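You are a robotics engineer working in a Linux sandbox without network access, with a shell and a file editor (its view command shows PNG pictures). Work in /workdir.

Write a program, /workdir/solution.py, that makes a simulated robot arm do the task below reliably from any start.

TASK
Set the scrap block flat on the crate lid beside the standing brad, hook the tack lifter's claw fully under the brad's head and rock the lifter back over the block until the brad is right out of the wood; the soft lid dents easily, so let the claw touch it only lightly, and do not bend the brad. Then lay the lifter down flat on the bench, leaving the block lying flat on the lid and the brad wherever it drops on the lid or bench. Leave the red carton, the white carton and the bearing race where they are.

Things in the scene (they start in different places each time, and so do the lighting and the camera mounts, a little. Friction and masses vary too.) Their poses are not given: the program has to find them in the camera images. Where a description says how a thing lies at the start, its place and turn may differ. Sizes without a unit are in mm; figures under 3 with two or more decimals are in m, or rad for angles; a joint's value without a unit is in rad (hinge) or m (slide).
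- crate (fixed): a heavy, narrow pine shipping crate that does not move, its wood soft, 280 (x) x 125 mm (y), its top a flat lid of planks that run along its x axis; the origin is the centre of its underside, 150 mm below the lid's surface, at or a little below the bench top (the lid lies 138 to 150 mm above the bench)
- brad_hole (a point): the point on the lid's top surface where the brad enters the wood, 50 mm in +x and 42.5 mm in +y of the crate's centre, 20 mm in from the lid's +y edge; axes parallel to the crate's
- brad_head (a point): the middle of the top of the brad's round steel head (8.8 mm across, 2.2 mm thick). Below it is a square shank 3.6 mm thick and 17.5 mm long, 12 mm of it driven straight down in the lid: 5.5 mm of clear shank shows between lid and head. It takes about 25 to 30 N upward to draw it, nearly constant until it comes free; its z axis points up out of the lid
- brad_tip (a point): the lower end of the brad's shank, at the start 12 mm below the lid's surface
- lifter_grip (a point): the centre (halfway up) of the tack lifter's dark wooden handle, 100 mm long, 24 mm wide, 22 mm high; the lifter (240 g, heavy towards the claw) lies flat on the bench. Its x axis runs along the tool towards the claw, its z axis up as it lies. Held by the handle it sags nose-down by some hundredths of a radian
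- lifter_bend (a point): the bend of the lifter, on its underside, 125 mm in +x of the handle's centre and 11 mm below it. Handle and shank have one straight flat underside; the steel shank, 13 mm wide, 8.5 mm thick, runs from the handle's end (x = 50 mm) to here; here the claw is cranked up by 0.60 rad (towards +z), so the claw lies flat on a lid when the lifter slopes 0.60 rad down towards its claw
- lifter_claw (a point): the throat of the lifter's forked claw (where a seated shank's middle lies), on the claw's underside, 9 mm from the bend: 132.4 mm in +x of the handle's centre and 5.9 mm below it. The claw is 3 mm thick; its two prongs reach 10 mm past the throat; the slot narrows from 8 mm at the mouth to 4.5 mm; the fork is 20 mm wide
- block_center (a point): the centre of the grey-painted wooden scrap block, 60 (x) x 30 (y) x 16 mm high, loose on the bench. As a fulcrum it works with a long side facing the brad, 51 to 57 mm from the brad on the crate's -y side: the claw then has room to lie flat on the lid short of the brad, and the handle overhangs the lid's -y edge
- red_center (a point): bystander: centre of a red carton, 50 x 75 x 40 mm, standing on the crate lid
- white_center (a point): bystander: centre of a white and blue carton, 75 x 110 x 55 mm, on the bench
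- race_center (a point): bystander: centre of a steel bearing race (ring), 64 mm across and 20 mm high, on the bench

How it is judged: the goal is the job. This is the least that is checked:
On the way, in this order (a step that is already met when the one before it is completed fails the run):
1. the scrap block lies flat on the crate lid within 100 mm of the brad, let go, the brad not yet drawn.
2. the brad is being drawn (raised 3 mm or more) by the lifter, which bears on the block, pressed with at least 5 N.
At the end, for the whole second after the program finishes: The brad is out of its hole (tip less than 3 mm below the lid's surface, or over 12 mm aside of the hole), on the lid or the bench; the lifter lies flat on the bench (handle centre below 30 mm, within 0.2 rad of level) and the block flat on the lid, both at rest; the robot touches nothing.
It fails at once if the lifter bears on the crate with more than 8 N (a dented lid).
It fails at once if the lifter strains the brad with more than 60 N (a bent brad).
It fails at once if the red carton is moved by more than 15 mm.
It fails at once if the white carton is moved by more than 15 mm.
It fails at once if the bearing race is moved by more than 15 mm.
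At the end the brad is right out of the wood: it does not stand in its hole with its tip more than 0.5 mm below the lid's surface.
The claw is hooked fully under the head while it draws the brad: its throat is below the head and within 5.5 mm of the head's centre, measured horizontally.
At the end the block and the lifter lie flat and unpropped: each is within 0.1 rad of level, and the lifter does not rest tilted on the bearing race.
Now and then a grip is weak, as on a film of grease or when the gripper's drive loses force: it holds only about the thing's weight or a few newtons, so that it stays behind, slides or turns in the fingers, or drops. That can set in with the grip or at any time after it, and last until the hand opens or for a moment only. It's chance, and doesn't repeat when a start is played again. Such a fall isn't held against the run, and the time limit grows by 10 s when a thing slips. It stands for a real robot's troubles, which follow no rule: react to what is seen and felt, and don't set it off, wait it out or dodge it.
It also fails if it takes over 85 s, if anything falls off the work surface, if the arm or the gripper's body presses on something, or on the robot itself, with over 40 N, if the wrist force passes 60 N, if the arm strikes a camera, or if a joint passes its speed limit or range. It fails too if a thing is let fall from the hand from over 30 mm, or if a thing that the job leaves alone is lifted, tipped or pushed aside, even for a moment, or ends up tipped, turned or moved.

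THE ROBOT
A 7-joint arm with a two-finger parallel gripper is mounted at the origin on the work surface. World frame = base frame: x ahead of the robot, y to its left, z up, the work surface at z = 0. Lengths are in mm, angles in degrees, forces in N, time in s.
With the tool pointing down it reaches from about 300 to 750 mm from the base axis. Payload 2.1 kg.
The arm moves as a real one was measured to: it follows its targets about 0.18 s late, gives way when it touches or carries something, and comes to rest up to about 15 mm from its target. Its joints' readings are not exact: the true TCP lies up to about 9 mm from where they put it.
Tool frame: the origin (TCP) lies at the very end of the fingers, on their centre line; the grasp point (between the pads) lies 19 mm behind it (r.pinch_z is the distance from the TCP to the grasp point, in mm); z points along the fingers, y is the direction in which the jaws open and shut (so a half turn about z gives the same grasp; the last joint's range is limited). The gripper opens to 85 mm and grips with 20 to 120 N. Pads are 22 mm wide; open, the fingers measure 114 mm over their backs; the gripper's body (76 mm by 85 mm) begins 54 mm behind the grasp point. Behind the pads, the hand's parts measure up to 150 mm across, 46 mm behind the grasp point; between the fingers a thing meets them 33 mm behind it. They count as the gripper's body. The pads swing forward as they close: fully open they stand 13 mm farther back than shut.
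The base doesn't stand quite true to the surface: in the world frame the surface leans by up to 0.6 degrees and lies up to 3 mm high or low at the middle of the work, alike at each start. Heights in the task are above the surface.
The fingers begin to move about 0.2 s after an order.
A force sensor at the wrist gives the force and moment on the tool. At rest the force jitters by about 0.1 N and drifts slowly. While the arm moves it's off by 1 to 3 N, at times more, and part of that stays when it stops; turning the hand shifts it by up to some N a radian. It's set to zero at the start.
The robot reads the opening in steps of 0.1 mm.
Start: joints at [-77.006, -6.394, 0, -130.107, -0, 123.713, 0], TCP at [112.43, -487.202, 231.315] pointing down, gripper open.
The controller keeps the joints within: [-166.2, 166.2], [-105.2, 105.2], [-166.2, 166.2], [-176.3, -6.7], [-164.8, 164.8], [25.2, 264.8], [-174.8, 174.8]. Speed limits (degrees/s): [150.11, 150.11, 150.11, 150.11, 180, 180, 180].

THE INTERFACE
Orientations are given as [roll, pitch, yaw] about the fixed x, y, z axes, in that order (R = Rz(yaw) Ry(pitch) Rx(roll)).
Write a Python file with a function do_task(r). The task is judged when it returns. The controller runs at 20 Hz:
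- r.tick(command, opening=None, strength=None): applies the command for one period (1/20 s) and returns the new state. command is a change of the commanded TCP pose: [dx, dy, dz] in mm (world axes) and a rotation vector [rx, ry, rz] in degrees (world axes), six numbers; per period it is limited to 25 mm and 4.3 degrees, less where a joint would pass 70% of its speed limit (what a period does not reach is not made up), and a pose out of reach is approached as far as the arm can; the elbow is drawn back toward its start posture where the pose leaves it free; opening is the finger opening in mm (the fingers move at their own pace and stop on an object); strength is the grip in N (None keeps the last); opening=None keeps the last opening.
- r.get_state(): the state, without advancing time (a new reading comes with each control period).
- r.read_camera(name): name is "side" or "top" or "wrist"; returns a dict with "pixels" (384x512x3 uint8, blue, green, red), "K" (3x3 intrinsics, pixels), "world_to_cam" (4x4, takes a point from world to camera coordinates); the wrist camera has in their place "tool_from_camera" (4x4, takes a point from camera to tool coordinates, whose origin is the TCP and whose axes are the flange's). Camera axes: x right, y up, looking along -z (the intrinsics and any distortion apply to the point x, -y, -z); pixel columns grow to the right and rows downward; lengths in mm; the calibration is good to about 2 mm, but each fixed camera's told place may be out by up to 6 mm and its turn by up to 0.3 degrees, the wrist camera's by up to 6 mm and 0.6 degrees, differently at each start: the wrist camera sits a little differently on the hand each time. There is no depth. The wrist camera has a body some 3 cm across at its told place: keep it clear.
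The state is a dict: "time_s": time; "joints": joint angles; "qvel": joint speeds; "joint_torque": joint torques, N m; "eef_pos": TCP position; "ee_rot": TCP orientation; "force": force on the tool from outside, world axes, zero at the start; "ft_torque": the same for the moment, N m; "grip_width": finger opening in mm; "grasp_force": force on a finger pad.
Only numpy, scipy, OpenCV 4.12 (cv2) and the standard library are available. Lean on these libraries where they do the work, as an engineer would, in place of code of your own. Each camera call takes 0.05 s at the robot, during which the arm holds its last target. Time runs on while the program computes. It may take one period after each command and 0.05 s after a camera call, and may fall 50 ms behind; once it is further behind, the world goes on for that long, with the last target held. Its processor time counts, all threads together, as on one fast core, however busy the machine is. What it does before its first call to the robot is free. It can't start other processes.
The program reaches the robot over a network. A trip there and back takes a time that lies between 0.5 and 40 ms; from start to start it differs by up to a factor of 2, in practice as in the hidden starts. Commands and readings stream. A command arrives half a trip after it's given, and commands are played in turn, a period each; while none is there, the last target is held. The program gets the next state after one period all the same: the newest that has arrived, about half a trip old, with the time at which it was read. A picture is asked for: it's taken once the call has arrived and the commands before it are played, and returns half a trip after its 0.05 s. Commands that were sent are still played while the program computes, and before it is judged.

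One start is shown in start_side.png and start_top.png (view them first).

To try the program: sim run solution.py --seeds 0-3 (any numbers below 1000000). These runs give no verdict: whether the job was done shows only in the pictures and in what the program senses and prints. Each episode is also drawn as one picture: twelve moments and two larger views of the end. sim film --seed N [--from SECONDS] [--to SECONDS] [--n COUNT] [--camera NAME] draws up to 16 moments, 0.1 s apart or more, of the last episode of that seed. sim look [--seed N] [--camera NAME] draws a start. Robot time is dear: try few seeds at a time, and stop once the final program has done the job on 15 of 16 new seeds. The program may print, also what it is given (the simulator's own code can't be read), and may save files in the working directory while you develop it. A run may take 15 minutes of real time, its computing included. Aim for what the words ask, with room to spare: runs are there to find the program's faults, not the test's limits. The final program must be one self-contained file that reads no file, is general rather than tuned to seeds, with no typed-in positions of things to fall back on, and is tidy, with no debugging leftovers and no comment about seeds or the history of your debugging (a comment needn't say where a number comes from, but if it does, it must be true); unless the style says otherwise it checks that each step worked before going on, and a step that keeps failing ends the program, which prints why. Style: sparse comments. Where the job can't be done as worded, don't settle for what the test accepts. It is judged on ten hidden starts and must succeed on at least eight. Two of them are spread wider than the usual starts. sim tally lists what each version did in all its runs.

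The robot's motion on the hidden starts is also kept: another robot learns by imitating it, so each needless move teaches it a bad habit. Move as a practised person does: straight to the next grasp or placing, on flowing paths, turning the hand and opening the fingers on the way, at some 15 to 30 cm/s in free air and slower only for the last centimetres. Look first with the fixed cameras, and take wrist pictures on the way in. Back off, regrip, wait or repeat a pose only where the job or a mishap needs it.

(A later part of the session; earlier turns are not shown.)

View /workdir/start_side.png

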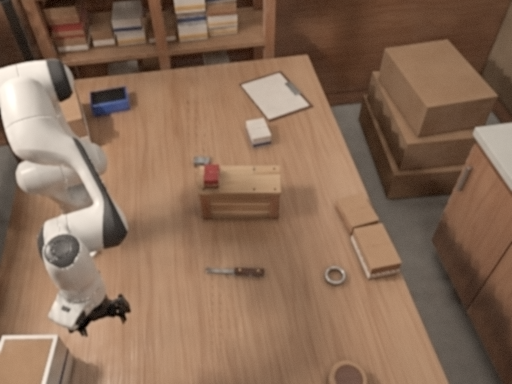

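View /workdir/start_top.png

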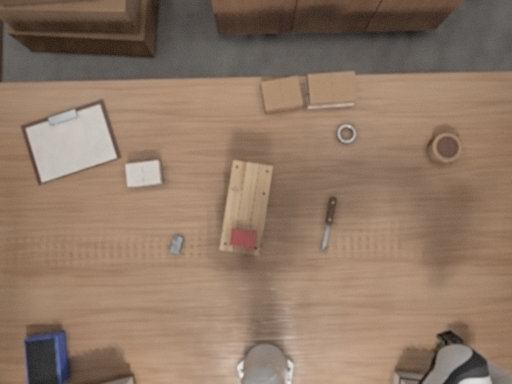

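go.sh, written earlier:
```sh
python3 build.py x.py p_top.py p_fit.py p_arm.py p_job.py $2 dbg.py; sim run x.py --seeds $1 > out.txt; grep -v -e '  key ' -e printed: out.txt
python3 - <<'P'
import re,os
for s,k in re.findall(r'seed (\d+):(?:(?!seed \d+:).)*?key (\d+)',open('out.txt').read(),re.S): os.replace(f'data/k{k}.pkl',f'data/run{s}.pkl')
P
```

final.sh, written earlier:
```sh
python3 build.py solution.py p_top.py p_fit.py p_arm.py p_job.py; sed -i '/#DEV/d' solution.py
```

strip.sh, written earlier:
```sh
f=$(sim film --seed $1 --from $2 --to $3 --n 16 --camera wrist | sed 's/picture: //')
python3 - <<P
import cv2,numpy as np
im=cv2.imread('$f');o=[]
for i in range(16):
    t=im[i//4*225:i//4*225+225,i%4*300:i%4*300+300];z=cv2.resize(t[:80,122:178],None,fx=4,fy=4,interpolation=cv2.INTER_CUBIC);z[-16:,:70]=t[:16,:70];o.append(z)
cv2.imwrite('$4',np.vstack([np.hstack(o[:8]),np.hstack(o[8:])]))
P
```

```bash
cd /workdir && cat p_job.py && cat go.sh final.sh strip.sh
```

```bash
cd /workdir && cat p_arm.py p_base.py
```

```bash
cd /workdir && cat p_fit.py; sim tally | tail -20
```

```text
from p_top import *
from p_fit import *
from p_arm import *
#BEGIN
# ---------------------------------------------------------------- the job

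FULCRUM = 39.5  # from the brad to the block's near side: the shank meets the block before the claw meets the head
FULCRUM_PLAY = 2.2
SHORT_OF_BRAD = 6.5
GRIP_POINT = np.array([36.0, 0.0, -1.0])
LIFTER_WEIGHT = 2.35
TRAVEL_HEIGHT = 235.0
PICTURE_AGE = 0.045
TRIES = 4


def levelled(T, about=(0, 0, 0)):
    return pose(apply(T, about), rot(yaw_of(T) * Z)) @ pose(-np.array(about, float))


def at_height(T, z):
    return shifted(T, (z - T[2, 3]) * Z)


def on_crate(T):
    return T[2, 3] > LID_HEIGHT - 30


def between(A, B, share):
    return tool_pose((1 - share) * coordinates(A) + share * coordinates(B))


def lifter_grasp(lifter):
    """The hand's pose on the lifter: leaning back, so that the camera sees the claw, as far as reach allows."""
    for lean in np.arange(0.58, -0.01, -0.02):
        grasp = pose(GRIP_POINT, rot((np.pi - lean) * Y))
        hand = lifter @ grasp
        to_wrist = apply(hand, -TOOL_LENGTH * Z) - LINKS[0][1] * Z
        along = to_wrist @ hand[:3, 2]
        if np.hypot(along, np.sqrt(to_wrist @ to_wrist - along ** 2) - LINKS[6][0]) < 695:
            break
    return grasp


def hand_clearance(hand, width, points):
    """Least gap between the points and boxes round the pads, the finger links, the body and the camera."""
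    boxes = [((0, 0, -22), (12, width / 2 + 22, 23)), ((0, 0, -53), (18, width / 2 + 32, 8)),
             ((0, 0, -90), (20, max(64, width / 2 + 43), 30)), ((0, 0, -173), (39, 43, 100)), ((-70, 0, -142), (26, 26, 26))]
    local = apply(inv(hand), points)
    return min((abs(local - centre) - half).max(1).min() for centre, half in boxes)


def block_grasp(block, lid, carton):
    """The block's frame, the hand's pose in it and the width gripped: upright and by the ends where there is room."""
    corners = [(x, y, 0) for x, y in LID_HALF * [(1, 1), (-1, 1), (-1, -1), (1, -1), (1, 1)]]
    rim = apply(lid, edges(corners, DARK, 5)[:, :3])
    obstacles = np.vstack([carton] + [rim + height * Z for height in range(-130, 41, 10)])
    choices = []
    for width, lean, preference in ((60, 0, 4.5), (60, 0.18, 3.8), (60, 0.35, 3), (30, 0, 0)):
        turn = -np.pi / 2 if width == 60 else 0
        grasp = pose((0, 0, 9 * lean - 5), rot(-lean * X) @ rot(turn * Z) @ DOWN)
        for frame in (block, block @ pose(rotation=rot(np.pi * Z))):
            hand = frame @ grasp
            if abs(coordinates(hand)[5] - np.arctan2(hand[1, 3], hand[0, 3])) < 2.8:
                room = 10 if on_crate(block) else min(10, hand_clearance(hand, width, obstacles))
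                choices.append((room + preference - abs(yaw_of(inv(lid) @ frame)), frame, grasp, width))
    return max(choices, key=lambda choice: choice[0])[1:]


def persist(step, recover):
    for tries_left in reversed(range(TRIES)):
        try:
            return step()
        except Mishap as mishap:
            print(f"Mishap: {mishap}")
            recover()
            if not tries_left:
                raise Failed(f"{mishap}, after {TRIES} tries") from None


class Job:
    def __init__(self, r):
        self.arm = Arm(r)
        self.first_picture, self.mount = self.arm.picture("wrist"), None
        top, side = self.overview("top"), self.overview("side")
        self.lid, self.carton = find_lid(top), find_white_carton(top)
        self.block, self.lifter = find_block(top, self.lid), find_lifter(self.lid, top, side)
        self.seat = None  # the block's pose on the lid
        self.fulcrum = FULCRUM
        self.held = None  # the gripped thing's pose in the hand
        self.as_gripped = self.handle_width = None
        self.rest = None  # the lifter's place on the bench
        self.pried = self.drawn = False

    # -------- seeing

    def overview(self, camera):
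        picture = self.arm.picture(camera)
        return View(picture["pixels"], picture["K"], inv(np.array(picture["world_to_cam"])))

    def look(self):
        arm = self.arm
        picture = arm.picture("wrist")
        if self.mount is None:
            self.mount = calibrate_mount([self.first_picture, picture], arm.width)
        return View(picture["pixels"], picture["K"], moved(arm.tcp, -PICTURE_AGE * arm.velocity) @ self.mount)

    def hand_in(self, view):
        return view.camera @ inv(self.mount)

    def see_lid(self, view, doubt, with_block=False):
        outline = np.vstack([HEAD_OUTLINE, NAIL_OUTLINE])
        if with_block:
            outline = np.vstack([outline, block_outline(view, self.lid @ self.seat, self.seat)])
        spread = [doubt, doubt, doubt / 2, 0.004, 0.004, doubt / 300]
        fit = OutlineFit(view, outline, self.lid, spread, 4 * doubt, HOLE_ON_LID)
        if fit.matched.sum() < 14:
            raise Mishap("the brad and the lid's nails are not in sight")
        self.lid = levelled(fit.pose, HOLE_ON_LID)

    def see_block(self, view, reach, least_quality=0.4):
        fit = OutlineFit(view, block_outline(view, self.block), self.block, [8, 8, 4, 0.005, 0.005, 0.06], reach)
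        if fit.quality > least_quality:
            self.block = levelled(fit.pose)
        return fit.quality > least_quality

    def see_seat(self, view, guess):
        block = at_height(levelled(guess), self.lid[2, 3] + BLOCK_HALF[2])
        fit = OutlineFit(view, block_outline(view, block), block, [3, 3, 0.1, 0.002, 0.002, 0.05], 16)
        self.block = levelled(fit.pose)
        seat = inv(self.lid) @ self.block
        aside, ahead, _ = apply(inv(seat), HOLE_ON_LID)
        self.fulcrum = ahead - BLOCK_HALF[1]
        print("seat", round(aside, 1), round(self.fulcrum, 1), round(yaw_of(seat), 3), round(fit.quality, 2)) #DEV
        in_place = abs(self.fulcrum - FULCRUM) < FULCRUM_PLAY and abs(aside) < 12 and abs(yaw_of(seat)) < 0.12
        self.seat = seat if in_place and fit.quality > 0.25 else None

    def see_lifter_in_hand(self, view, play=8):
        hand = self.hand_in(view)
        sag = 0.03 if view.shows(apply(hand @ self.held, on_claw(21, 0))) else 0.0
        fit = OutlineFit(view, LIFTER_OUTLINE, hand @ self.held, [2, 2, 0.5, 0.005, sag, 0.02], 8, GRIP_POINT)
        if fit.quality < (0.5 if sag else 0.35):
            guesses = (hand @ self.held @ pose(GRIP_POINT, rot(turn * Y)) @ pose(-GRIP_POINT)
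                       for turn in (-0.15, 0, 0.15, 0.3, 0.45))
            askew = max((OutlineFit(view, LIFTER_OUTLINE, guess, [6, 2, 3, 0.005, 0.1, 0.03], 20, GRIP_POINT)
                         for guess in guesses), key=lambda each: each.quality)
            if askew.quality > fit.quality + 0.15:
                fit = askew
        if self.arm.width < 18 or fit.quality < 0.35:
            raise Mishap("the lifter slipped in the fingers")
        held = self.held = inv(hand) @ fit.pose
        print("held", apply(held, GRIP_POINT).round(1), apply(held, TIPS).round(1), np.arcsin(held[2, 0]).round(3), round(fit.quality, 2), round(self.arm.width, 1)) #DEV
        if self.as_gripped is None:
            self.as_gripped = held
        if np.linalg.norm(apply(held, TIPS) - apply(self.as_gripped, TIPS)) > play:
            raise Mishap("the lifter shifted in the fingers")

    def see_lifter_lying(self, view, reach):
        fit = OutlineFit(view, LIFTER_OUTLINE, self.lifter, [8, 8, 5, 0.005, 0.005, 0.06], reach, (70, 0, 0))
        if fit.quality > 0.45:
            self.lifter = fit.pose if on_crate(self.lifter) else levelled(fit.pose, GRIP_POINT)
        return fit.quality > 0.45

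    def find_lifter_on_lid(self, view):
        best = None
        for turn in sorted(np.arange(-0.56, 0.57, 0.07), key=abs):
            for slope in (0.4, 0.0):
                guess = self.lid @ pose(HOLE_ON_LID + (0, -FULCRUM, 16), rot((np.pi / 2 + turn) * Z) @ rot(slope * Y))
                guess = guess @ pose(35 * X - BEND)
                fit = OutlineFit(view, LIFTER_OUTLINE, guess, [20, 20, 8, 0.01, 0.15, 0.05], 50, (70, 0, 0))
                best = fit if best is None or fit.quality > best.quality else best
            if best.quality > 0.62:
                break
        return best.pose if best.quality > 0.5 else None

    def search(self, find):
        """Finds a thing that got away, taking the arm out of the top camera's way if need be."""
        arm = self.arm
        with suppress(Failed):
            return find()
        high = at_height(arm.goal, TRAVEL_HEIGHT + 20)
        bearing = np.copysign(0.8, -high[1, 3])
        arm.glide(high)
        arm.glide(pose(rot(bearing * Z) @ (400, 0, high[2, 3]), rot(-0.7 * Z) @ DOWN), swing=True)
        arm.settle(30)
        return find()

    # -------- the block

    def pick_block(self):
        arm = self.arm
        self.block, grasp, width = block_grasp(self.block, self.lid, self.carton)
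        if np.linalg.norm((self.block - arm.goal)[:2, 3]) > 40:
            if arm.goal[2, 3] < TRAVEL_HEIGHT - 20:
                arm.glide(at_height(arm.goal, TRAVEL_HEIGHT))
            arm.glide(at_height(self.block @ grasp, TRAVEL_HEIGHT), 290, swing=True)
            arm.glide(shifted(self.block @ grasp, 80 * Z))
        if arm.goal[2, 3] > self.block[2, 3] + 10:
            seen = False
            for height, speed in ((50, 110), (22, 65)):
                arm.glide(shifted(self.block @ grasp, height * Z), speed)
                seen |= self.see_block(self.look(), 14 if seen else 36)
                arm.opening = width + 14.0
            if not seen:
                raise Mishap("the block is not where it was seen")
        arm.glide(self.block @ grasp, 60)
        arm.settle(5)
        arm.grip(40)
        self.held = inv(arm.tcp) @ self.block
        self.held[1, 3] = 0
        return width

    def place_block(self, width):
        arm = self.arm
        seat = pose(HOLE_ON_LID + (0, -FULCRUM - BLOCK_HALF[1], BLOCK_HALF[2]))

        def hand(height):
            return shifted(self.lid @ seat @ inv(self.held), height * Z)

        def carry(target, speed=280):
            if arm.glide(target, speed, lambda: abs(arm.width - width) > 5):
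                raise Mishap("the block is not in the fingers")

        if np.linalg.norm((hand(0) - arm.goal)[:2, 3]) > 25:
            carry(at_height(arm.goal, self.lid[2, 3] + 80))
            carry(hand(55))
        for height, speed, doubt in ((24, 80, 8), (9, 40, 3)):
            carry(hand(height), speed)
            view = self.look()
            self.see_lid(view, doubt)
            block = self.hand_in(view) @ self.held
            fit = OutlineFit(view, block_outline(view, block), block, [3, 3, 0.5, 0.005, 0.005, 0.02], 14)
            if fit.quality > 0.3:
                self.held = inv(self.hand_in(view)) @ fit.pose
        carry(hand(4), 25)
        arm.lower(hand(-14), 12, 1.5)
        print("block z by touch", (arm.tcp @ self.held - self.lid)[2, 3].round(1)) #DEV
        arm.release(width + 20)
        view = self.look()
        self.see_lid(view, 3)
        self.see_seat(view, arm.tcp @ self.held)
        if self.seat is None:
            raise Mishap("the block is off its place")

    def recover_block(self):
        arm = self.arm
        if arm.opening == 0 and arm.width > 25 and arm.state["grasp_force"] > 5:
            arm.lower(at_height(arm.goal, -10), 40, 3)
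        arm.release(80)
        if arm.goal[2, 3] < TRAVEL_HEIGHT - 30:
            arm.glide(shifted(arm.goal, 50 * Z), 200)
        arm.settle(8)
        view = self.look()
        if self.see_block(view, 30, least_quality=0.5):
            return
        with suppress(Failed):
            self.block = find_block(view, self.lid)
            if self.see_block(view, 20, least_quality=0.5):
                return
        self.block = self.search(lambda: find_block(self.overview("top"), self.lid, most_misfit=1.6))

    # -------- the lifter

    def hand_for(self, point, offset, slope):
        """The hand's pose that puts a point of the lifter at an offset from the hole."""
        lifter = self.lid @ pose(HOLE_ON_LID + offset, rot(np.pi / 2 * Z) @ rot(slope * Y)) @ pose(-point)
        return lifter @ inv(self.held)

    def over_rest(self, ahead, height, slope):
        """The hand's pose that puts the lifter's bend ahead of and above its place on the bench."""
        return self.rest @ pose(BEND + (ahead, 0, height), rot(slope * Y)) @ pose(-BEND) @ inv(self.held)

    def from_hole(self, point):
        return apply(inv(self.lid) @ self.arm.tcp @ self.held, point) - HOLE_ON_LID

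    def entry_slope(self):
        """The least slope at which the shank clears the block while the prongs touch down short of the brad."""
        for dip in np.arange(0.04, 0.26, 0.01):
            if 19 * np.sin(dip) + (self.fulcrum - SHORT_OF_BRAD - 19 * np.cos(dip)) * np.tan(CRANK + dip) > 17.5:
                break
        return CRANK + dip

    def grip_lost(self):
        return abs(self.arm.width - self.handle_width) > 0.6 or self.arm.slack > 0.22

    def carry_lifter(self, target, speed=280):
        if self.arm.glide(target, speed, self.grip_lost):
            raise Mishap("the grip on the lifter gave way")

    def approach_lifter(self):
        arm = self.arm
        above = shifted(self.lifter @ lifter_grasp(self.lifter), 75 * Z)
        if np.linalg.norm((above - arm.goal)[:2, 3]) > 80:
            arm.glide(at_height(arm.goal, max(arm.goal[2, 3], self.lid[2, 3] + 70)), 240)
            arm.opening = 48.0
            arm.glide(at_height(between(arm.goal, above, 0.65), arm.goal[2, 3] - 12))
        if arm.goal[2, 3] > above[2, 3] + 15:
            arm.glide(above)

    def pick_lifter(self):
        arm = self.arm
        grasp = lifter_grasp(self.lifter)
        self.approach_lifter()
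        seen = False
        for height, speed in ((46, 100), (20, 60)):
            arm.glide(shifted(self.lifter @ grasp, height * Z), speed)
            seen |= self.see_lifter_lying(self.look(), 12 if seen else 42)
        if not seen:
            raise Mishap("the lifter is not where it was seen")
        arm.glide(self.lifter @ grasp, 55)
        arm.settle(4)
        arm.grip(120)
        self.held, self.as_gripped = inv(arm.tcp) @ self.lifter, None
        self.held[1, 3] = 0
        if self.rest is None or np.linalg.norm(apply(self.lifter, TIPS) - apply(self.rest, TIPS)) < 40:
            room = clearance(self.lid, apply(self.lifter, [TIPS + 50 * X]), LID_HALF)
            self.rest = self.lifter @ pose(-np.clip(30 - room, 0, 30) * X)
        self.see_lifter_in_hand(self.look())
        self.handle_width = arm.width

    def bring_lifter(self):
        arm = self.arm
        above = self.hand_for(TIPS, (0, -SHORT_OF_BRAD - 4, 58), self.entry_slope())
        arm.push[2] = LIFTER_WEIGHT
        cramped = clearance(self.lid, apply(self.lifter, [TIPS, -50 * X]), LID_HALF) < 70
        away = np.sign(apply(inv(self.lid), arm.goal[:3, 3])[1]) * self.lid[:3, 1]
        self.carry_lifter(shifted(arm.goal, 30 * Z + (20 * away if cramped else 0)), 200)
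        self.carry_lifter(at_height(between(arm.goal, above, 0 if cramped else 0.2), self.lid[2, 3] + 80))
        self.carry_lifter(above)
        self.see_lifter_in_hand(self.look())
        self.held = self.as_gripped
        self.carry_lifter(shifted(above, -22 * Z), 130)

    def hook(self):
        """Touches the prongs down short of the brad and slides them under its head; True if the throat is home."""
        arm = self.arm

        def entry(height):
            return self.hand_for(TIPS, (0, -SHORT_OF_BRAD, height), self.entry_slope())

        for height, speed, doubt in ((17, 60, 5), (7, 25, 2)):
            self.carry_lifter(entry(height), speed)
            view = self.look()
            self.see_lifter_in_hand(view)
            self.see_lid(view, doubt, with_block=True)
        arm.glide(entry(4), 12)
        if not arm.lower(entry(-10), 7, 0.9, self.grip_lost):
            raise Mishap("the claw did not come down on the lid")
        height = self.from_hole(TIPS)[2]
        print("touch", arm.time, self.from_hole(TIPS).round(1)) #DEV
        arm.blend, arm.yielding = 4, [Z]
        give = np.array([0, 0, height - 0.3])
        for ahead in np.arange(-SHORT_OF_BRAD, 15, 0.5):
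            felt = (arm.force - arm.free_force) @ self.lid[:3, :3]
            give[0] += 0.05 * (felt[0] - np.clip(felt[0], -1, 1))
            give[2] += 0.08 * np.clip(felt[2] - 1.3, -1, 5)
            slope = np.interp(ahead, (2 - SHORT_OF_BRAD, 11), (self.entry_slope(), CRANK + 0.01))
            arm.step(self.hand_for(TIPS, give + ahead * Y, slope))
            if self.grip_lost():
                raise Mishap("the grip on the lifter gave way")
            if felt[1] < -4:
                break
        arm.halt()
        view = self.look()
        self.see_lifter_in_hand(view)
        self.see_lid(view, 2, with_block=True)
        print("seated", arm.time, ahead, self.from_hole(THROAT).round(1), give.round(1), felt.round(1)) #DEV
        return np.linalg.norm(self.from_hole(THROAT)[:2]) < 2.8

    def pry(self):
        """Rocks the lifter back, pressing down only once the block carries it and the heel is off the lid."""
        arm = self.arm
        start = self.from_hole(THROAT)
        for slope in np.r_[np.arange(CRANK, 0.05, -0.012), [0.05] * 3]:
            rock = CRANK - slope
            heel = 2 * BLOCK_HALF[2] - 1 - (self.fulcrum - 9 * np.cos(rock)) * np.tan(slope)
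            ease = np.interp(rock, (0, 0.08, 0.2, 0.55), (0, -1.2, -1.2, 0))
            arm.yielding = [X, Y, Z] if heel > 0 else [Z]
            arm.push[2] = LIFTER_WEIGHT - np.interp(heel, (1, 4), (0, 8))
            arm.step(self.hand_for(THROAT, start + (0, ease, max(heel, 0) + 9 * np.sin(rock)), slope))
            self.pried |= heel > 5
            if self.grip_lost() or np.linalg.norm(arm.force) > 25:
                break
        arm.push[2] = LIFTER_WEIGHT
        view = self.look()
        self.see_lifter_in_hand(view, play=np.inf)
        print("pried", arm.time, (self.from_hole(THROAT) - start).round(1)) #DEV
        if self.grip_lost() or self.from_hole(THROAT)[2] - start[2] < 14:
            raise Mishap("the lifter gave way in the fingers")
        arm.halt()
        arm.blend, arm.yielding = 10, []
        return self.brad_is_out(view)

    def brad_is_out(self, view):
        """Sets off for the bench and looks at the hole as soon as the claw has uncovered it."""
        arm = self.arm
        over_hole = apply(self.lid, [HOLE_ON_LID + HEAD_TOP * Z, HOLE_ON_LID + (0, HEAD_RADIUS, 20)])

        def uncovered():
            now = View(view.pixels, view.K, arm.tcp @ self.mount)
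            claw = now.project(apply(arm.tcp @ self.held, THROAT))
            return now.shows(over_hole) and np.all(abs(now.project(over_hole) - claw)[:, 0] > 32)

        self.carry_lifter(shifted(arm.goal, 45 * Z), 150)
        in_fork = self.head_in_fork(view)
        if arm.glide(at_height(between(arm.goal, self.over_rest(24, 55, 0.55), 0.3), arm.goal[2, 3] + 5), until=uncovered):
            return not self.head_over_hole(self.look())
        return in_fork or not self.brad_stands()

    def head_in_fork(self, view):
        claw = self.hand_in(view) @ self.held @ pose(on_claw(0, 0), rot(-CRANK * Y))
        if view.project(apply(claw, 12 * X))[1] < 1:
            return False
        slot = warmth(view.rectify(claw, [9.5, 10.5, 11.5], [-0.7, 0, 0.7])).mean()
        wood = np.median(warmth(view.rectify(self.lid, np.arange(85, 115, 3), np.arange(-30, 30, 3))))
        print("slot", slot.round(2), wood.round(2)) #DEV
        return slot < 0.55 * wood

    def brad_stands(self):
        """Moves the claw aside to see the hole."""
        arm = self.arm
        arm.glide(shifted(arm.goal, 15 * Z), 80)
        arm.glide(self.hand_for(TIPS, (24, -15, 45), 0.15), 120)
        arm.settle(10)
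        return self.head_over_hole(self.look())

    def head_over_hole(self, view):
        self.see_lid(view, 4, with_block=True)
        fits = [OutlineFit(view, HEAD_OUTLINE, shifted(self.lid, lift * Z), [0.5, 0.5, 1.5, 0, 0, 0], 2)
                for lift in range(0, 13, 3)]
        print("stands", [fit.quality for fit in fits]) #DEV
        return max(fit.quality for fit in fits) > 0.55

    def unhook(self):
        """Backs the claw out from under the head, if it is there, and lifts it clear."""
        arm = self.arm
        arm.halt()
        arm.push[2], arm.blend = LIFTER_WEIGHT, 6
        aside, ahead, height = self.from_hole(TIPS)
        if abs(aside) < 6 and 2 - SHORT_OF_BRAD < ahead < 16 and height < 20:
            arm.yielding = [Z]
            arm.glide(self.hand_for(TIPS, (aside, min(ahead, 8), 1), CRANK + 0.05), 40)
            arm.glide(self.hand_for(TIPS, (aside, -SHORT_OF_BRAD - 1, 1), self.entry_slope()), 15)
        arm.yielding = []
        self.carry_lifter(shifted(arm.goal, 5 * Z), 25)
        self.carry_lifter(shifted(arm.goal, 22 * Z), 70)
        arm.settle(4)
        arm.halt()
        arm.blend = 10

    def draw_brad(self):
        if on_crate(self.lifter):
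            self.check_seat()
        else:
            self.bring_lifter()
        if self.pried and not self.brad_stands():
            return
        for _ in range(3):
            if self.hook() and self.pry():
                return
            print("The claw did not take the brad")
            self.unhook()
            self.check_seat()
        raise Mishap("the claw keeps missing the brad")

    def check_seat(self):
        self.carry_lifter(self.hand_for(TIPS, (0, -SHORT_OF_BRAD, 30), CRANK), 80)
        self.arm.settle(8)
        view = self.look()
        self.see_lid(view, 2)
        self.see_seat(view, self.lid @ self.seat)
        if self.seat is None:
            raise Mishap("the block has shifted")

    def put_back(self):
        """Returns a lifter that may sit askew in the fingers, letting the bench turn it level."""
        arm = self.arm
        self.lifter = self.rest
        rest = self.rest @ lifter_grasp(self.rest)

        def lost():
            return arm.width < 10

        way = []
        if clearance(self.lid, [arm.goal[:3, 3]], LID_HALF) < 110 and on_crate(arm.goal):
            height = max(arm.goal[2, 3], self.lid[2, 3] + 130)
            way = [at_height(between(arm.goal, rest, 0.1), height), at_height(between(arm.goal, rest, 0.7), height - 20)]
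        for target in way + [shifted(rest, min(80, arm.tcp[2, 3] - rest[2, 3]) * Z)]:
            if lost() or arm.glide(target, 220, lost):
                return
        arm.settle(15, lost)
        if arm.lower(shifted(rest, -20 * Z), 40, 3, lost) and arm.tcp[2, 3] > rest[2, 3] + 6:
            arm.strength = 20.0
            arm.lower(shifted(rest, -15 * Z), 30, 8, lost)

    def rest_on_block(self):
        """Lets the handle down until block and lid carry the lifter."""
        arm = self.arm
        arm.halt()
        slope = -np.arcsin((arm.tcp @ self.held)[2, 0])
        edge = self.lid @ pose(HOLE_ON_LID + (0, -self.fulcrum, 2 * BLOCK_HALF[2]))
        arm.push[2], arm.yielding = 0, [X, Y, Z]
        arm.glide(edge @ pose(rotation=rot(max(0, slope - 0.45) * X)) @ inv(edge) @ arm.tcp, 40)
        arm.settle(6)
        arm.halt()

    def recover_lifter(self):
        arm = self.arm
        if arm.opening == 0:
            if np.linalg.norm(self.from_hole(THROAT)) < 24:
                self.rest_on_block()
            else:
                arm.blend, arm.yielding = 10, []
                self.put_back()
        self.leave_lifter()

    def leave_lifter(self):
        """Opens, rises and sees where the lifter lies."""
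        arm = self.arm
        arm.push[2] = 0
        arm.release(48)
        arm.blend, arm.yielding = 10, []
        if clearance(self.lid, [arm.goal[:3, 3]], LID_HALF) < 70 and on_crate(arm.goal):
            arm.glide(at_height(arm.goal, max(arm.goal[2, 3], self.lid[2, 3] + 90)), 200)
            arm.glide(self.lid @ pose(HOLE_ON_LID + (0, -105, 130), rot(np.pi / 2 * Z) @ rot((np.pi - 0.15) * Y)), 200)
            arm.settle(5)
            found = self.find_lifter_on_lid(self.look())
            if found is not None:
                self.lifter = found
                return
        else:
            arm.glide(at_height(arm.goal, max(arm.goal[2, 3], 85)), 200)
            arm.settle(8)
            if not on_crate(self.lifter) and self.see_lifter_lying(self.look(), 30):
                return
        self.lifter = self.search(lambda: find_lifter(self.lid, self.overview("top"), self.overview("side")))
        self.approach_lifter()
        arm.settle(15)
        if not self.see_lifter_lying(self.look(), 50):
            raise Failed("the lifter does not lie flat where it fell")

    def lay_down(self):
        """Goes down nose first, so that the bench takes the brad out of the fork, then draws back and levels."""
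        arm, hand = self.arm, self.over_rest
        self.lifter = self.rest
        if arm.goal[2, 3] < self.lid[2, 3] + 65:
            self.carry_lifter(at_height(arm.goal, self.lid[2, 3] + 75), 150)
        self.carry_lifter(at_height(between(arm.goal, hand(24, 55, 0.55), 0.6), arm.goal[2, 3] + 5))
        self.carry_lifter(hand(24, 55, 0.55))
        self.carry_lifter(hand(24, 22, 0.75), 70)
        self.see_lifter_in_hand(self.look(), play=15)
        arm.yielding = [Z]
        sweep = ((24, 9, 0.8, 40), (4, 9, 0.8, 70), (0, 10, 0.5, 90), (0, 9, 0.2, 70), (0, 6, 0.01, 45))
        for ahead, height, slope, speed in sweep:
            self.carry_lifter(hand(ahead, height, slope), speed)
        if not arm.lower(hand(0, -25, 0.01), 18, 3):
            raise Mishap("the lifter did not meet the bench")
        print("laid", (arm.tcp - hand(0, 0, 0.01))[2, 3].round(1)) #DEV
        if arm.tcp[2, 3] > hand(0, 4, 0.01)[2, 3]:  # propped on a brad that is wedged in the fork
            arm.lower(hand(0, -25, 0.01), 25, 6)

    def attempt(self):
        if self.drawn and not on_crate(self.lifter):
            return
        if self.seat is None and not on_crate(self.lifter):
            persist(lambda: self.place_block(self.pick_block()), self.recover_block)
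        self.pick_lifter()
        if on_crate(self.lifter):
            self.unhook()
        if not self.drawn:
            self.draw_brad()
            self.drawn = True
        self.lay_down()
        self.leave_lifter()


def do_task(r):
    try:
        job = Job(r)
        persist(job.attempt, job.recover_lifter)
        print("The brad is out and the lifter lies on the bench")
    except Failed as reason:
        print(f"Stopped: {reason}")
python3 build.py x.py p_top.py p_fit.py p_arm.py p_job.py $2 dbg.py; sim run x.py --seeds $1 > out.txt; grep -v -e '  key ' -e printed: out.txt
python3 - <<'P'
import re,os
for s,k in re.findall(r'seed (\d+):(?:(?!seed \d+:).)*?key (\d+)',open('out.txt').read(),re.S): os.replace(f'data/k{k}.pkl',f'data/run{s}.pkl')
P
python3 build.py solution.py p_top.py p_fit.py p_arm.py p_job.py; sed -i '/#DEV/d' solution.py
f=$(sim film --seed $1 --from $2 --to $3 --n 16 --camera wrist | sed 's/picture: //')
python3 - <<P
import cv2,numpy as np
im=cv2.imread('$f');o=[]
for i in range(16):
    t=im[i//4*225:i//4*225+225,i%4*300:i%4*300+300];z=cv2.resize(t[:80,122:178],None,fx=4,fy=4,interpolation=cv2.INTER_CUBIC);z[-16:,:70]=t[:16,:70];o.append(z)
cv2.imwrite('$4',np.vstack([np.hstack(o[:8]),np.hstack(o[8:])]))
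P
```

```text
from p_base import *
#BEGIN
# ---------------------------------------------------------------- the arm

JOINT_SPRING = np.diag([40.0, 30, 50, 25, 35, 25, 10])
JOINT_DAMPER = np.diag([5.0, 6.5, 5.5, 6, 3.6, 2.5, 1.3])
FLANGE_SPRING = np.diag([400.0] * 3 + [13.0] * 3)
FLANGE_DAMPER = np.diag([37.0] * 3 + [1.7] * 3)
FLANGE_INERTIA = np.diag([6.0] * 3 + [0.05] * 3)
FRICTION = np.array([0.75, 1.15, 0.6, 1.2, 0.92, 0.43, 0.45])
JOINT_SPEEDS = np.radians([150] * 4 + [180] * 3)
FLANGE_TO_TCP = 173.4
FRICTION_SHARE = 0.8
BREAKAWAY_SPEED = 0.009
GAIN_P, GAIN_I, GAIN_D = 0.3, 4.0, 0.05
METRES = np.array([1e-3] * 3 + [1.0] * 3)
DOWN = rot(np.pi * X)


def coordinates(T):
    """Position, roll, pitch and yaw of a tool pose, the yaw taken within the last joint's half turns."""
    angles = Rotation.from_matrix(T[:3, :3] @ DOWN).as_euler("xyz")
    bearing = np.arctan2(T[1, 3], T[0, 3])
    angles[2] = bearing + (angles[2] - bearing + np.pi) % (2 * np.pi) - np.pi
    return np.r_[T[:3, 3], angles]


def tool_pose(c):
    return pose(c[:3], Rotation.from_euler("xyz", c[3:]).as_matrix() @ DOWN)


def pseudo_inverse(jacobian):
    J = jacobian * METRES[:, None]
    return J.T @ np.linalg.inv(J @ J.T + 1e-4 * np.eye(6)) * METRES


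class Arm:
    """Follows a smoothed stream of goals, making up for the arm's lag, joint friction and give."""

    def __init__(self, r):
        self.r = r
        self.read(r.get_state())
        self.command = self.tcp
        self.goals = [coordinates(self.tcp)] * 12
        self.path = [self.tcp] * 6
        self.blend = 10  # periods over which the goals are smoothed
        self.trim = np.zeros(6)
        self.rub = np.zeros(7)
        self.push = np.zeros(6)  # force and moment to exert
        self.yielding = []  # axes along which the arm acts as a plain spring
        self.opening, self.strength = 85.0, 60.0
        self.interrupted, self.missed, self.last_tick = False, 0, self.time
        self.free_force = self.force
        self.slack = 0.0

    def read(self, state):
        self.state = state
        self.tcp, self.jacobian = kinematics(np.radians(state["joints"]))
        self.velocity = self.jacobian @ np.radians(state["qvel"])
        self.force = np.array(state["force"])
        self.width, self.time = state["grip_width"], state["time_s"]

    @property
    def goal(self):
        return tool_pose(self.goals[-1])

    def error(self):
        """Where the hand should be by now, given the delay, less where it is."""
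        return difference(moved(self.path[-4], 0.3 * difference(self.path[-5], self.path[-4])), self.tcp)

    def picture(self, camera):
        picture = self.r.read_camera(camera)
        self.read(self.r.get_state())
        self.interrupted = True
        return picture

    def step(self, goal=None):
        if self.interrupted:
            self.read(self.r.get_state())
            self.missed, self.interrupted = min(2, round((self.time - self.last_tick) / DT)), False
        self.goals = self.goals[1:] + [self.goals[-1] if goal is None else coordinates(goal)]
        smooth = np.average(self.goals[-self.blend:], 0, np.hanning(self.blend + 2)[1:-1] ** 0.5)
        self.path = self.path[1:] + [tool_pose(smooth)]
        if self.missed:
            self.missed -= 1
            return
        change = difference(moved(self.path[-2], self.lead()), self.command)
        change /= max(1, np.linalg.norm(change[:3]) / 24, np.linalg.norm(change[3:]) / np.radians(4.2),
                      self.speed_share(self.command, change) / 0.6)
        self.command = moved(self.command, change)
        self.read(self.r.tick(np.r_[change[:3], np.degrees(change[3:])], self.opening, self.strength))
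        self.last_tick = self.time
        self.slack = self.slack + DT if self.state["grasp_force"] < 0.35 * self.strength else 0.0

    def speed_share(self, start, change):
        """The largest share of a joint's speed limit that a change of pose takes if made in one period."""
        q = np.radians(self.state["joints"])
        for _ in range(4):
            T, J = kinematics(q)
            to_joints = pseudo_inverse(J)
            q = q + np.clip(to_joints @ difference(start, T), -0.4, 0.4)
        return (abs(to_joints @ change) / JOINT_SPEEDS).max() / DT

    def lead(self):
        """How far the command has to stand off the path for the arm to follow it."""
        J = self.jacobian * METRES[:, None]
        flange = J.copy()
        flange[:3] -= np.cross(J[3:].T, self.tcp[:3, 2]).T * FLANGE_TO_TCP / 1000
        to_joints = pseudo_inverse(self.jacobian)
        ahead, behind = difference(self.path[-1], self.path[-2]) / DT, difference(self.path[-2], self.path[-3]) / DT
        speed, acceleration = to_joints @ (ahead + behind) / 2, to_joints @ (ahead - behind) / DT
        error = self.error()
        slip = difference(self.path[-4], self.path[-5]) / DT * 0.8 + difference(self.path[-3], self.path[-4]) / DT * 0.2
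        slip -= self.velocity
        free = error + DT * slip
        for axis in self.yielding:
            free[:3] -= axis * (axis @ free[:3])
        self.rub += 0.55 * (np.tanh((speed + 3 * to_joints @ free) / BREAKAWAY_SPEED) - self.rub)
        torque = ((JOINT_DAMPER + flange.T @ FLANGE_DAMPER @ flange) @ speed + FRICTION_SHARE * FRICTION * self.rub
                  + flange.T @ FLANGE_INERTIA @ flange @ acceleration + J.T @ self.push)
        unit = np.array([1.0] * 3 + [0.004] * 3)
        gain = GAIN_I * DT / (1 + np.linalg.norm(ahead[:3]) / 100)
        self.trim = np.clip(self.trim + gain * np.clip(free, -3 * unit, 3 * unit), -20 * unit, 20 * unit)
        give = J @ np.linalg.solve(JOINT_SPRING + flange.T @ FLANGE_SPRING @ flange, torque) / METRES
        return give + self.trim + GAIN_P * error + GAIN_D * slip

    def glide(self, target, speed=280.0, until=None, swing=False):
        """Runs the goal on to the target, straight or swinging round the base; True if `until` ended it."""
        a, b = self.goals[-1].copy(), coordinates(target)
        length = np.linalg.norm(b[:3] - a[:3])
        if swing:
            for c in (a, b):
                c[:2] = np.hypot(*c[:2]), np.arctan2(c[1], c[0])
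            length = np.linalg.norm((b - a)[:3] * [1, (a[0] + b[0]) / 2, 1])
        count = max(1, round(max(length / speed, np.linalg.norm(b[3:] - a[3:]) / 1.05) / DT))

        def at(share):
            c = a + (b - a) * share
            if swing:
                c[:2] = c[0] * np.cos(c[1]), c[0] * np.sin(c[1])
            return tool_pose(c)

        done = 0.0
        while done < count:
            here = at(done / count)
            strain = self.speed_share(here, difference(at((done + 1) / count), here)) / 0.42
            done = min(count, done + 1 / np.clip(strain, 1, 5))
            self.step(at(done / count))
            if np.linalg.norm(self.force) > 25:
                self.halt()
                raise Mishap("the hand ran into something")
            if until and until():
                return True
        return False

    def settle(self, tolerance, until=None):
        for _ in range(self.blend + 12):
            off = difference(self.goal, self.tcp)
            if np.linalg.norm(off * [1, 1, 1, 60, 60, 60]) < tolerance or (until and until()):
                return
            self.step()

    def halt(self):
        self.goals = [coordinates(self.tcp)] * len(self.goals)
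        self.path = [self.tcp] * len(self.path)

    def lower(self, target, speed, force, unless=lambda: False):
        """Glides down until something holds the hand up; False if nothing does."""
        readings = [self.force] * 2

        def held_up():
            readings.append(self.force)
            self.free_force = np.median(readings[-24:max(3, len(readings) - 4)], 0)
            excess = min(readings[-1][2], readings[-2][2]) - self.free_force[2]
            return excess > (force if self.velocity[2] > -0.5 * speed else 2 * force)

        self.yielding = [Z]
        touched = self.glide(target, speed, lambda: held_up() or unless())
        self.yielding = []
        self.halt()
        return touched and not unless()

    def grip(self, strength):
        self.opening, self.strength, self.yielding = 0.0, strength, [self.tcp[:3, 1]]
        for i in range(30):
            before = self.width
            self.step()
            if i > 5 and abs(self.width - before) < 0.5:
                break
        self.yielding = []

    def release(self, opening):
        self.opening = opening
        for _ in range(25):
            self.step()
            if self.width > opening - 4:
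                break
from contextlib import suppress

import cv2
import numpy as np
from scipy.ndimage import gaussian_filter1d
from scipy.optimize import least_squares
from scipy.spatial.transform import Rotation

cv2.setNumThreads(1)

DT = 0.05
X, Y, Z = np.eye(3)

LID_HALF = np.array([140.0, 62.5])
LID_HEIGHT = 144.0
HOLE_ON_LID = np.array([50.0, 42.5, 0.0])
NAILS = np.array([(120, 47.5, 0), (120, -47.5, 0), (50, -47.5, 0), (-120, 47.5, 0), (-120, -47.5, 0)])
HEAD_TOP, HEAD_RADIUS = 7.7, 4.4
BLOCK_HALF = np.array([30.0, 15.0, 8.0])
CRANK = 0.6
BEND = np.array([125.0, 0.0, -11.0])
CLAW_AXIS = np.array([np.cos(CRANK), 0.0, np.sin(CRANK)])
THROAT = BEND + 9 * CLAW_AXIS
TIPS = BEND + 19 * CLAW_AXIS


class Failed(Exception):
    """A step did not work."""


class Mishap(Failed):
    """A step went wrong in a way that a fresh grip may put right."""


# ---------------------------------------------------------------- geometry

def rot(vector):
    return Rotation.from_rotvec(vector).as_matrix()


def rotvec(matrix):
    return Rotation.from_matrix(matrix).as_rotvec()


def pose(position=(0, 0, 0), rotation=np.eye(3)):
    T = np.eye(4)
    T[:3, :3], T[:3, 3] = rotation, position
    return T


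def flat_pose(x, y, z, yaw):
    return pose((x, y, z), rot(yaw * Z))


def inv(T):
    return pose(-T[:3, :3].T @ T[:3, 3], T[:3, :3].T)


def apply(T, points):
    return np.asarray(points, float) @ T[:3, :3].T + T[:3, 3]


def shifted(T, offset):
    return pose(T[:3, 3] + offset, T[:3, :3])


def yaw_of(T):
    return np.arctan2(T[1, 0], T[0, 0])


def difference(A, B):
    return np.r_[A[:3, 3] - B[:3, 3], rotvec(A[:3, :3] @ B[:3, :3].T)]


def moved(T, twist):
    return pose(T[:3, 3] + twist[:3], rot(twist[3:]) @ T[:3, :3])


def clearance(frame, points, half_size, centre=(0, 0)):
    """Least distance, seen from above, between the points and a rectangle in the given frame."""
    return (abs(apply(inv(frame), points)[:, :2] - centre) - half_size).max(1).min(initial=np.inf)


LINKS = [(0, 333, 0), (0, 0, -1), (0, 316, 1), (82.5, 0, 1), (-82.5, 384, -1), (0, 0, 1), (88, 0, 1)]
TOOL_LENGTH = 280.4


def kinematics(q):
    """TCP pose and Jacobian of a Franka-type arm."""
    T, frames = np.eye(4), []
    for (a, d, sa), angle in zip(LINKS, q):
        c, s, ca = np.cos(angle), np.sin(angle), 1 - abs(sa)
        T = T @ np.array([[c, -s, 0, a], [s * ca, c * ca, -sa, -d * sa], [s * sa, c * sa, ca, d * ca], [0, 0, 0, 1]])
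        frames.append(T)
    T = shifted(T, TOOL_LENGTH * T[:3, 2])
    frames = np.array(frames)
    axes = frames[:, :3, 2]
    return T, np.vstack([np.cross(axes, T[:3, 3] - frames[:, :3, 3]).T, axes.T])


# ---------------------------------------------------------------- pictures

class View:
    def __init__(self, pixels, K, camera_pose):
        self.pixels, self.K, self.camera = pixels, np.asarray(K), camera_pose
        self.to_camera = inv(camera_pose)

    def project(self, points):
        c = apply(self.to_camera, points)
        depth = np.maximum(-c[..., 2], 1.0)
        return np.stack([self.K[0, 2] + self.K[0, 0] * c[..., 0] / depth,
                         self.K[1, 2] - self.K[1, 1] * c[..., 1] / depth], -1)

    def shows(self, points):
        uv = self.project(points)
        return np.all((uv > 0) & (uv < self.pixels.shape[1::-1]))

    def ray(self, uv):
        d = np.array([(uv[0] - self.K[0, 2]) / self.K[0, 0], (self.K[1, 2] - uv[1]) / self.K[1, 1], -1.0])
        return self.camera[:3, :3] @ d / np.linalg.norm(d)

    def on_plane(self, uv, z):
        d = self.ray(uv)
        return self.camera[:3, 3] + d * (z - self.camera[2, 3]) / d[2]

    def rectify(self, frame, xs, ys):
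        """Log colours of the picture on a grid in the x-y plane of a frame."""
        gx, gy = np.meshgrid(xs, ys)
        uv = self.project(apply(frame, np.stack([gx, gy, 0 * gx], -1))).astype(np.float32)
        flat = cv2.remap(self.pixels, uv[..., 0], uv[..., 1], cv2.INTER_LINEAR, borderMode=cv2.BORDER_REPLICATE)
        return np.log(flat.astype(np.float32) + 8)
```

```text
from p_base import *
#BEGIN
# ---------------------------------------------------------------- outlines in wrist pictures

GREY, GREY_OR_CONTRAST, DARK, BRIGHT, DARK_OR_SHINY = range(5)
BLOCK_BEVEL = 0.4


def edges(corners, kind, spacing=1.5):
    """Rows of point, tangent and kind along a line that has the thing on its left, as the camera sees it."""
    rows = []
    corners = np.array(corners, float)
    for a, b in zip(corners, corners[1:]):
        length = np.linalg.norm(b - a)
        count = max(1, int(length / spacing))
        rows += [np.r_[a + (b - a) * (i + 1) / (count + 1), (b - a) / length, kind] for i in range(count)]
    return np.array(rows)


def circle(centre, radius, kind, count=20):
    angles = np.linspace(0, 2 * np.pi, count, endpoint=False)
    c, s, zero = np.cos(angles), np.sin(angles), np.zeros(count)
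    return np.c_[centre + radius * np.c_[c, s, zero], -s, c, zero, zero + kind]


def on_claw(along, across):
    return BEND + along * CLAW_AXIS + across * Y + 3 * np.cross(CLAW_AXIS, Y)


FORK = [(8, -8.4), (18.3, -10.1), (19.2, -4.3), (7.2, -2.2), (7.2, 2.2), (19.2, 4.3), (18.3, 10.1), (8, 8.4)]
LIFTER_OUTLINE = np.vstack([edges([(68, -6.5, -2.5), (120, -6.5, -2.5)], GREY_OR_CONTRAST, 3),
                            edges([(120, 6.5, -2.5), (68, 6.5, -2.5)], GREY_OR_CONTRAST, 3),
                            edges([on_claw(*p) for p in FORK], GREY_OR_CONTRAST, 1.2),
                            circle((30, 0, 11.3), 3.2, BRIGHT), circle((-30, 0, 11.3), 3.2, BRIGHT)])
HEAD_OUTLINE = circle(HOLE_ON_LID + HEAD_TOP * Z, HEAD_RADIUS, GREY, 32)
NAIL_OUTLINE = np.vstack([circle(nail + 0.3 * Z, 4.0, DARK_OR_SHINY) for nail in NAILS[:3]])


def pad_outline(width):
    pad = np.array([(-10.2, 2.8, -13.3), (-10.2, 0.7, -13.3), (-9.2, 0, -13.3),
                    (8.3, 0, -13.3), (10.3, 0, -16), (10.3, 0, -34)])
    pad[:, 1] += width / 2
    return np.vstack([edges(line, DARK, spacing) for part, spacing in ((pad[:2], 0.2), (pad[1:], 1.0))
                      for line in (part[::-1], part * [1, -1, 1])])


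def block_outline(view, block, frame=np.eye(4)):
    """The block's silhouette and the remaining edges of its top."""
    corners = (BLOCK_HALF - BLOCK_BEVEL) * np.array([(i, j, k) for i in (-1, 1) for j in (-1, 1) for k in (-1, 1)])
    hull = cv2.convexHull(view.project(apply(block, corners)).astype(np.float32), clockwise=True, returnPoints=False)
    ring = np.r_[hull[:, 0], hull[0]]
    outer = [set(pair) for pair in zip(ring, ring[1:])]
    inner = [pair for pair in ([1, 5], [5, 7], [7, 3], [3, 1]) if set(pair) not in outer]
    corners = apply(frame, corners)
    return np.vstack([edges(corners[ring], GREY, 2.5)] + [edges(corners[pair], GREY_OR_CONTRAST, 2.5) for pair in inner])


class OutlineFit:
    """Fits the pose of an outline to a picture; `spread` is the doubt in the guess, along and about its own axes."""

    def __init__(self, view, outline, guess, spread, reach, pivot=(0, 0, 0)):
        self.view, self.outline = view, outline
        colours = cv2.GaussianBlur(view.pixels.astype(np.float32), (0, 0), 0.7)
        self.light = cv2.cvtColor(colours, cv2.COLOR_BGR2GRAY)
        self.warm = (colours[..., 2] - colours[..., 0]) / (cv2.GaussianBlur(self.light, (0, 0), 1.2) + 8)

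        def posed(p):
            return guess @ pose(pivot + p[:3] * spread[:3], rot(p[3:] * spread[3:])) @ pose(-np.array(pivot))

        p = np.zeros(6)
        shift = self.search(guess, reach)
        for span in (4.0, 3.0, 2.0, 1.5):
            uv, normals = self.place(posed(p))
            found, seen = self.nearest_edges(uv + shift, normals, span)
            shift = 0

            def residuals(p):
                off = ((view.project(apply(posed(p), outline[:, :3])) - found) * normals).sum(1) * seen
                return np.r_[off / (1 + off ** 2) ** 0.25, p]

            result = least_squares(residuals, p, method="lm", ftol=1e-3, max_nfev=70)
            p = result.x
        self.pose = posed(p)
        self.matched = seen & (abs(result.fun[:-6]) < 0.9)
        self.in_view = self.inside(uv)
        self.quality = self.matched.sum() / max(self.in_view.sum(), 0.5 * len(outline))

    def inside(self, uv):
        return np.all((uv > 2) & (uv < np.array(self.light.shape[::-1]) - 3), axis=-1)

    def place(self, T):
        uv = self.view.project(apply(T, self.outline[:, :3]))
        tangents = self.view.project(apply(T, self.outline[:, :3] + 0.1 * self.outline[:, 3:6])) - uv
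        return uv, np.c_[-tangents[:, 1], tangents[:, 0]] / (np.linalg.norm(tangents, axis=1, keepdims=True) + 1e-9)

    def response(self, uv, normals):
        def both_sides(image):
            return [cv2.remap(image, (uv + s * normals[:, None]).astype(np.float32), None, cv2.INTER_LINEAR,
                              borderMode=cv2.BORDER_REPLICATE) for s in (1, -1)]

        outer, inner = both_sides(self.light)
        brighter = (outer - inner) / (outer + inner + 60)
        grey = np.subtract(*both_sides(self.warm)) * (1 + 8 * abs(brighter))
        by_kind = [grey, grey + 0.6 * abs(brighter), brighter, -brighter, np.maximum(brighter, 0.25 * grey)]
        return np.choose(self.outline[:, 6:].astype(int), by_kind)

    def search(self, T, reach):
        """The shift of each outline point, in pixels, for the best coarse match."""
        uv, normals = (a.astype(np.float32) for a in self.place(T))
        shifts = np.mgrid[-reach:reach + 1:2, -reach:reach + 1:2].reshape(2, -1).T.astype(np.float32)
        matches = []
        for zoom in (-0.025, 0.0, 0.025):
            stretch = zoom * (uv - uv.mean(0))
            score = np.clip(self.response((uv + stretch)[:, None] + shifts, 2 * normals), -0.1, 0.3).sum(0)
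            matches.append((score.max(), stretch + shifts[score.argmax()]))
        return max(matches, key=lambda match: match[0])[1]

    def nearest_edges(self, uv, normals, span):
        offsets = np.arange(-span, span + 0.01, 0.125)
        response = self.response(uv[:, None] + offsets[:, None] * normals[:, None], normals)
        best = offsets[gaussian_filter1d(response, 3, axis=1).argmax(1)]
        return uv + best[:, None] * normals, (response.max(1) > 0.05) & (abs(best) < span) & self.inside(uv)


def calibrate_mount(pictures, width):
    """The wrist camera's true pose on the hand, from where it sees the open pads against several backgrounds."""
    told = np.array(pictures[0]["tool_from_camera"])
    view = View(np.max([picture["pixels"] for picture in pictures], 0), pictures[0]["K"], told)
    fit = OutlineFit(view, pad_outline(width), pose(), [3, 3, 3, 0.004, 0.004, 0.004], 26, told[:3, 3])
    if fit.quality < 0.4:
        raise Failed("the wrist camera does not see the fingers")
    return inv(fit.pose) @ told
versions 1-8: 68 runs
version 9, x.py: 1 runs, on seeds 7; peak wrist force 8 N, highest fall 72 mm, largest shift of a thing to be left alone 0 mm
version 10, x.py: 1 runs, on seeds 9; peak wrist force 9 N, highest fall 5 mm, largest shift of a thing to be left alone 0 mm
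version 11, x.py: 1 runs, on seeds 10; peak wrist force 8 N, highest fall 73 mm, largest shift of a thing to be left alone 0 mm
version 12, x.py: 1 runs, on seeds 11; peak wrist force 8 N, highest fall 278 mm, largest shift of a thing to be left alone 0 mm
version 13, x.py: 1 runs, on seeds 10; peak wrist force 8 N, highest fall 85 mm, largest shift of a thing to be left alone 0 mm
version 14, x.py: 1 runs, on seeds 13; peak wrist force 12 N, highest fall 2 mm, largest shift of a thing to be left alone 0 mm
version 15, x.py: 1 runs, on seeds 13; peak wrist force 7 N, highest fall 1 mm, largest shift of a thing to be left alone 0 mm
version 16, solution.py: 4 runs, on seeds 100-103; peak wrist force 28 N, highest fall 4 mm, largest shift of a thing to be left alone 18 mm
version 17, x.py: 2 runs, on seeds 100,102; peak wrist force 26 N, highest fall 2 mm, largest shift of a thing to be left alone 17 mm
version 18, x.py: 5 runs, on seeds 100,102,107,111,132; peak wrist force 8 N, highest fall 3 mm, largest shift of a thing to be left alone 0 mm
version 19, x.py: 2 runs, on seeds 111-112; peak wrist force 9 N, highest fall 3 mm, largest shift of a thing to be left alone 0 mm
version 20, solution.py as it stands: 8 runs, on seeds 200-207; peak wrist force 8 N, highest fall 4 mm, largest shift of a thing to be left alone 0 mm
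```

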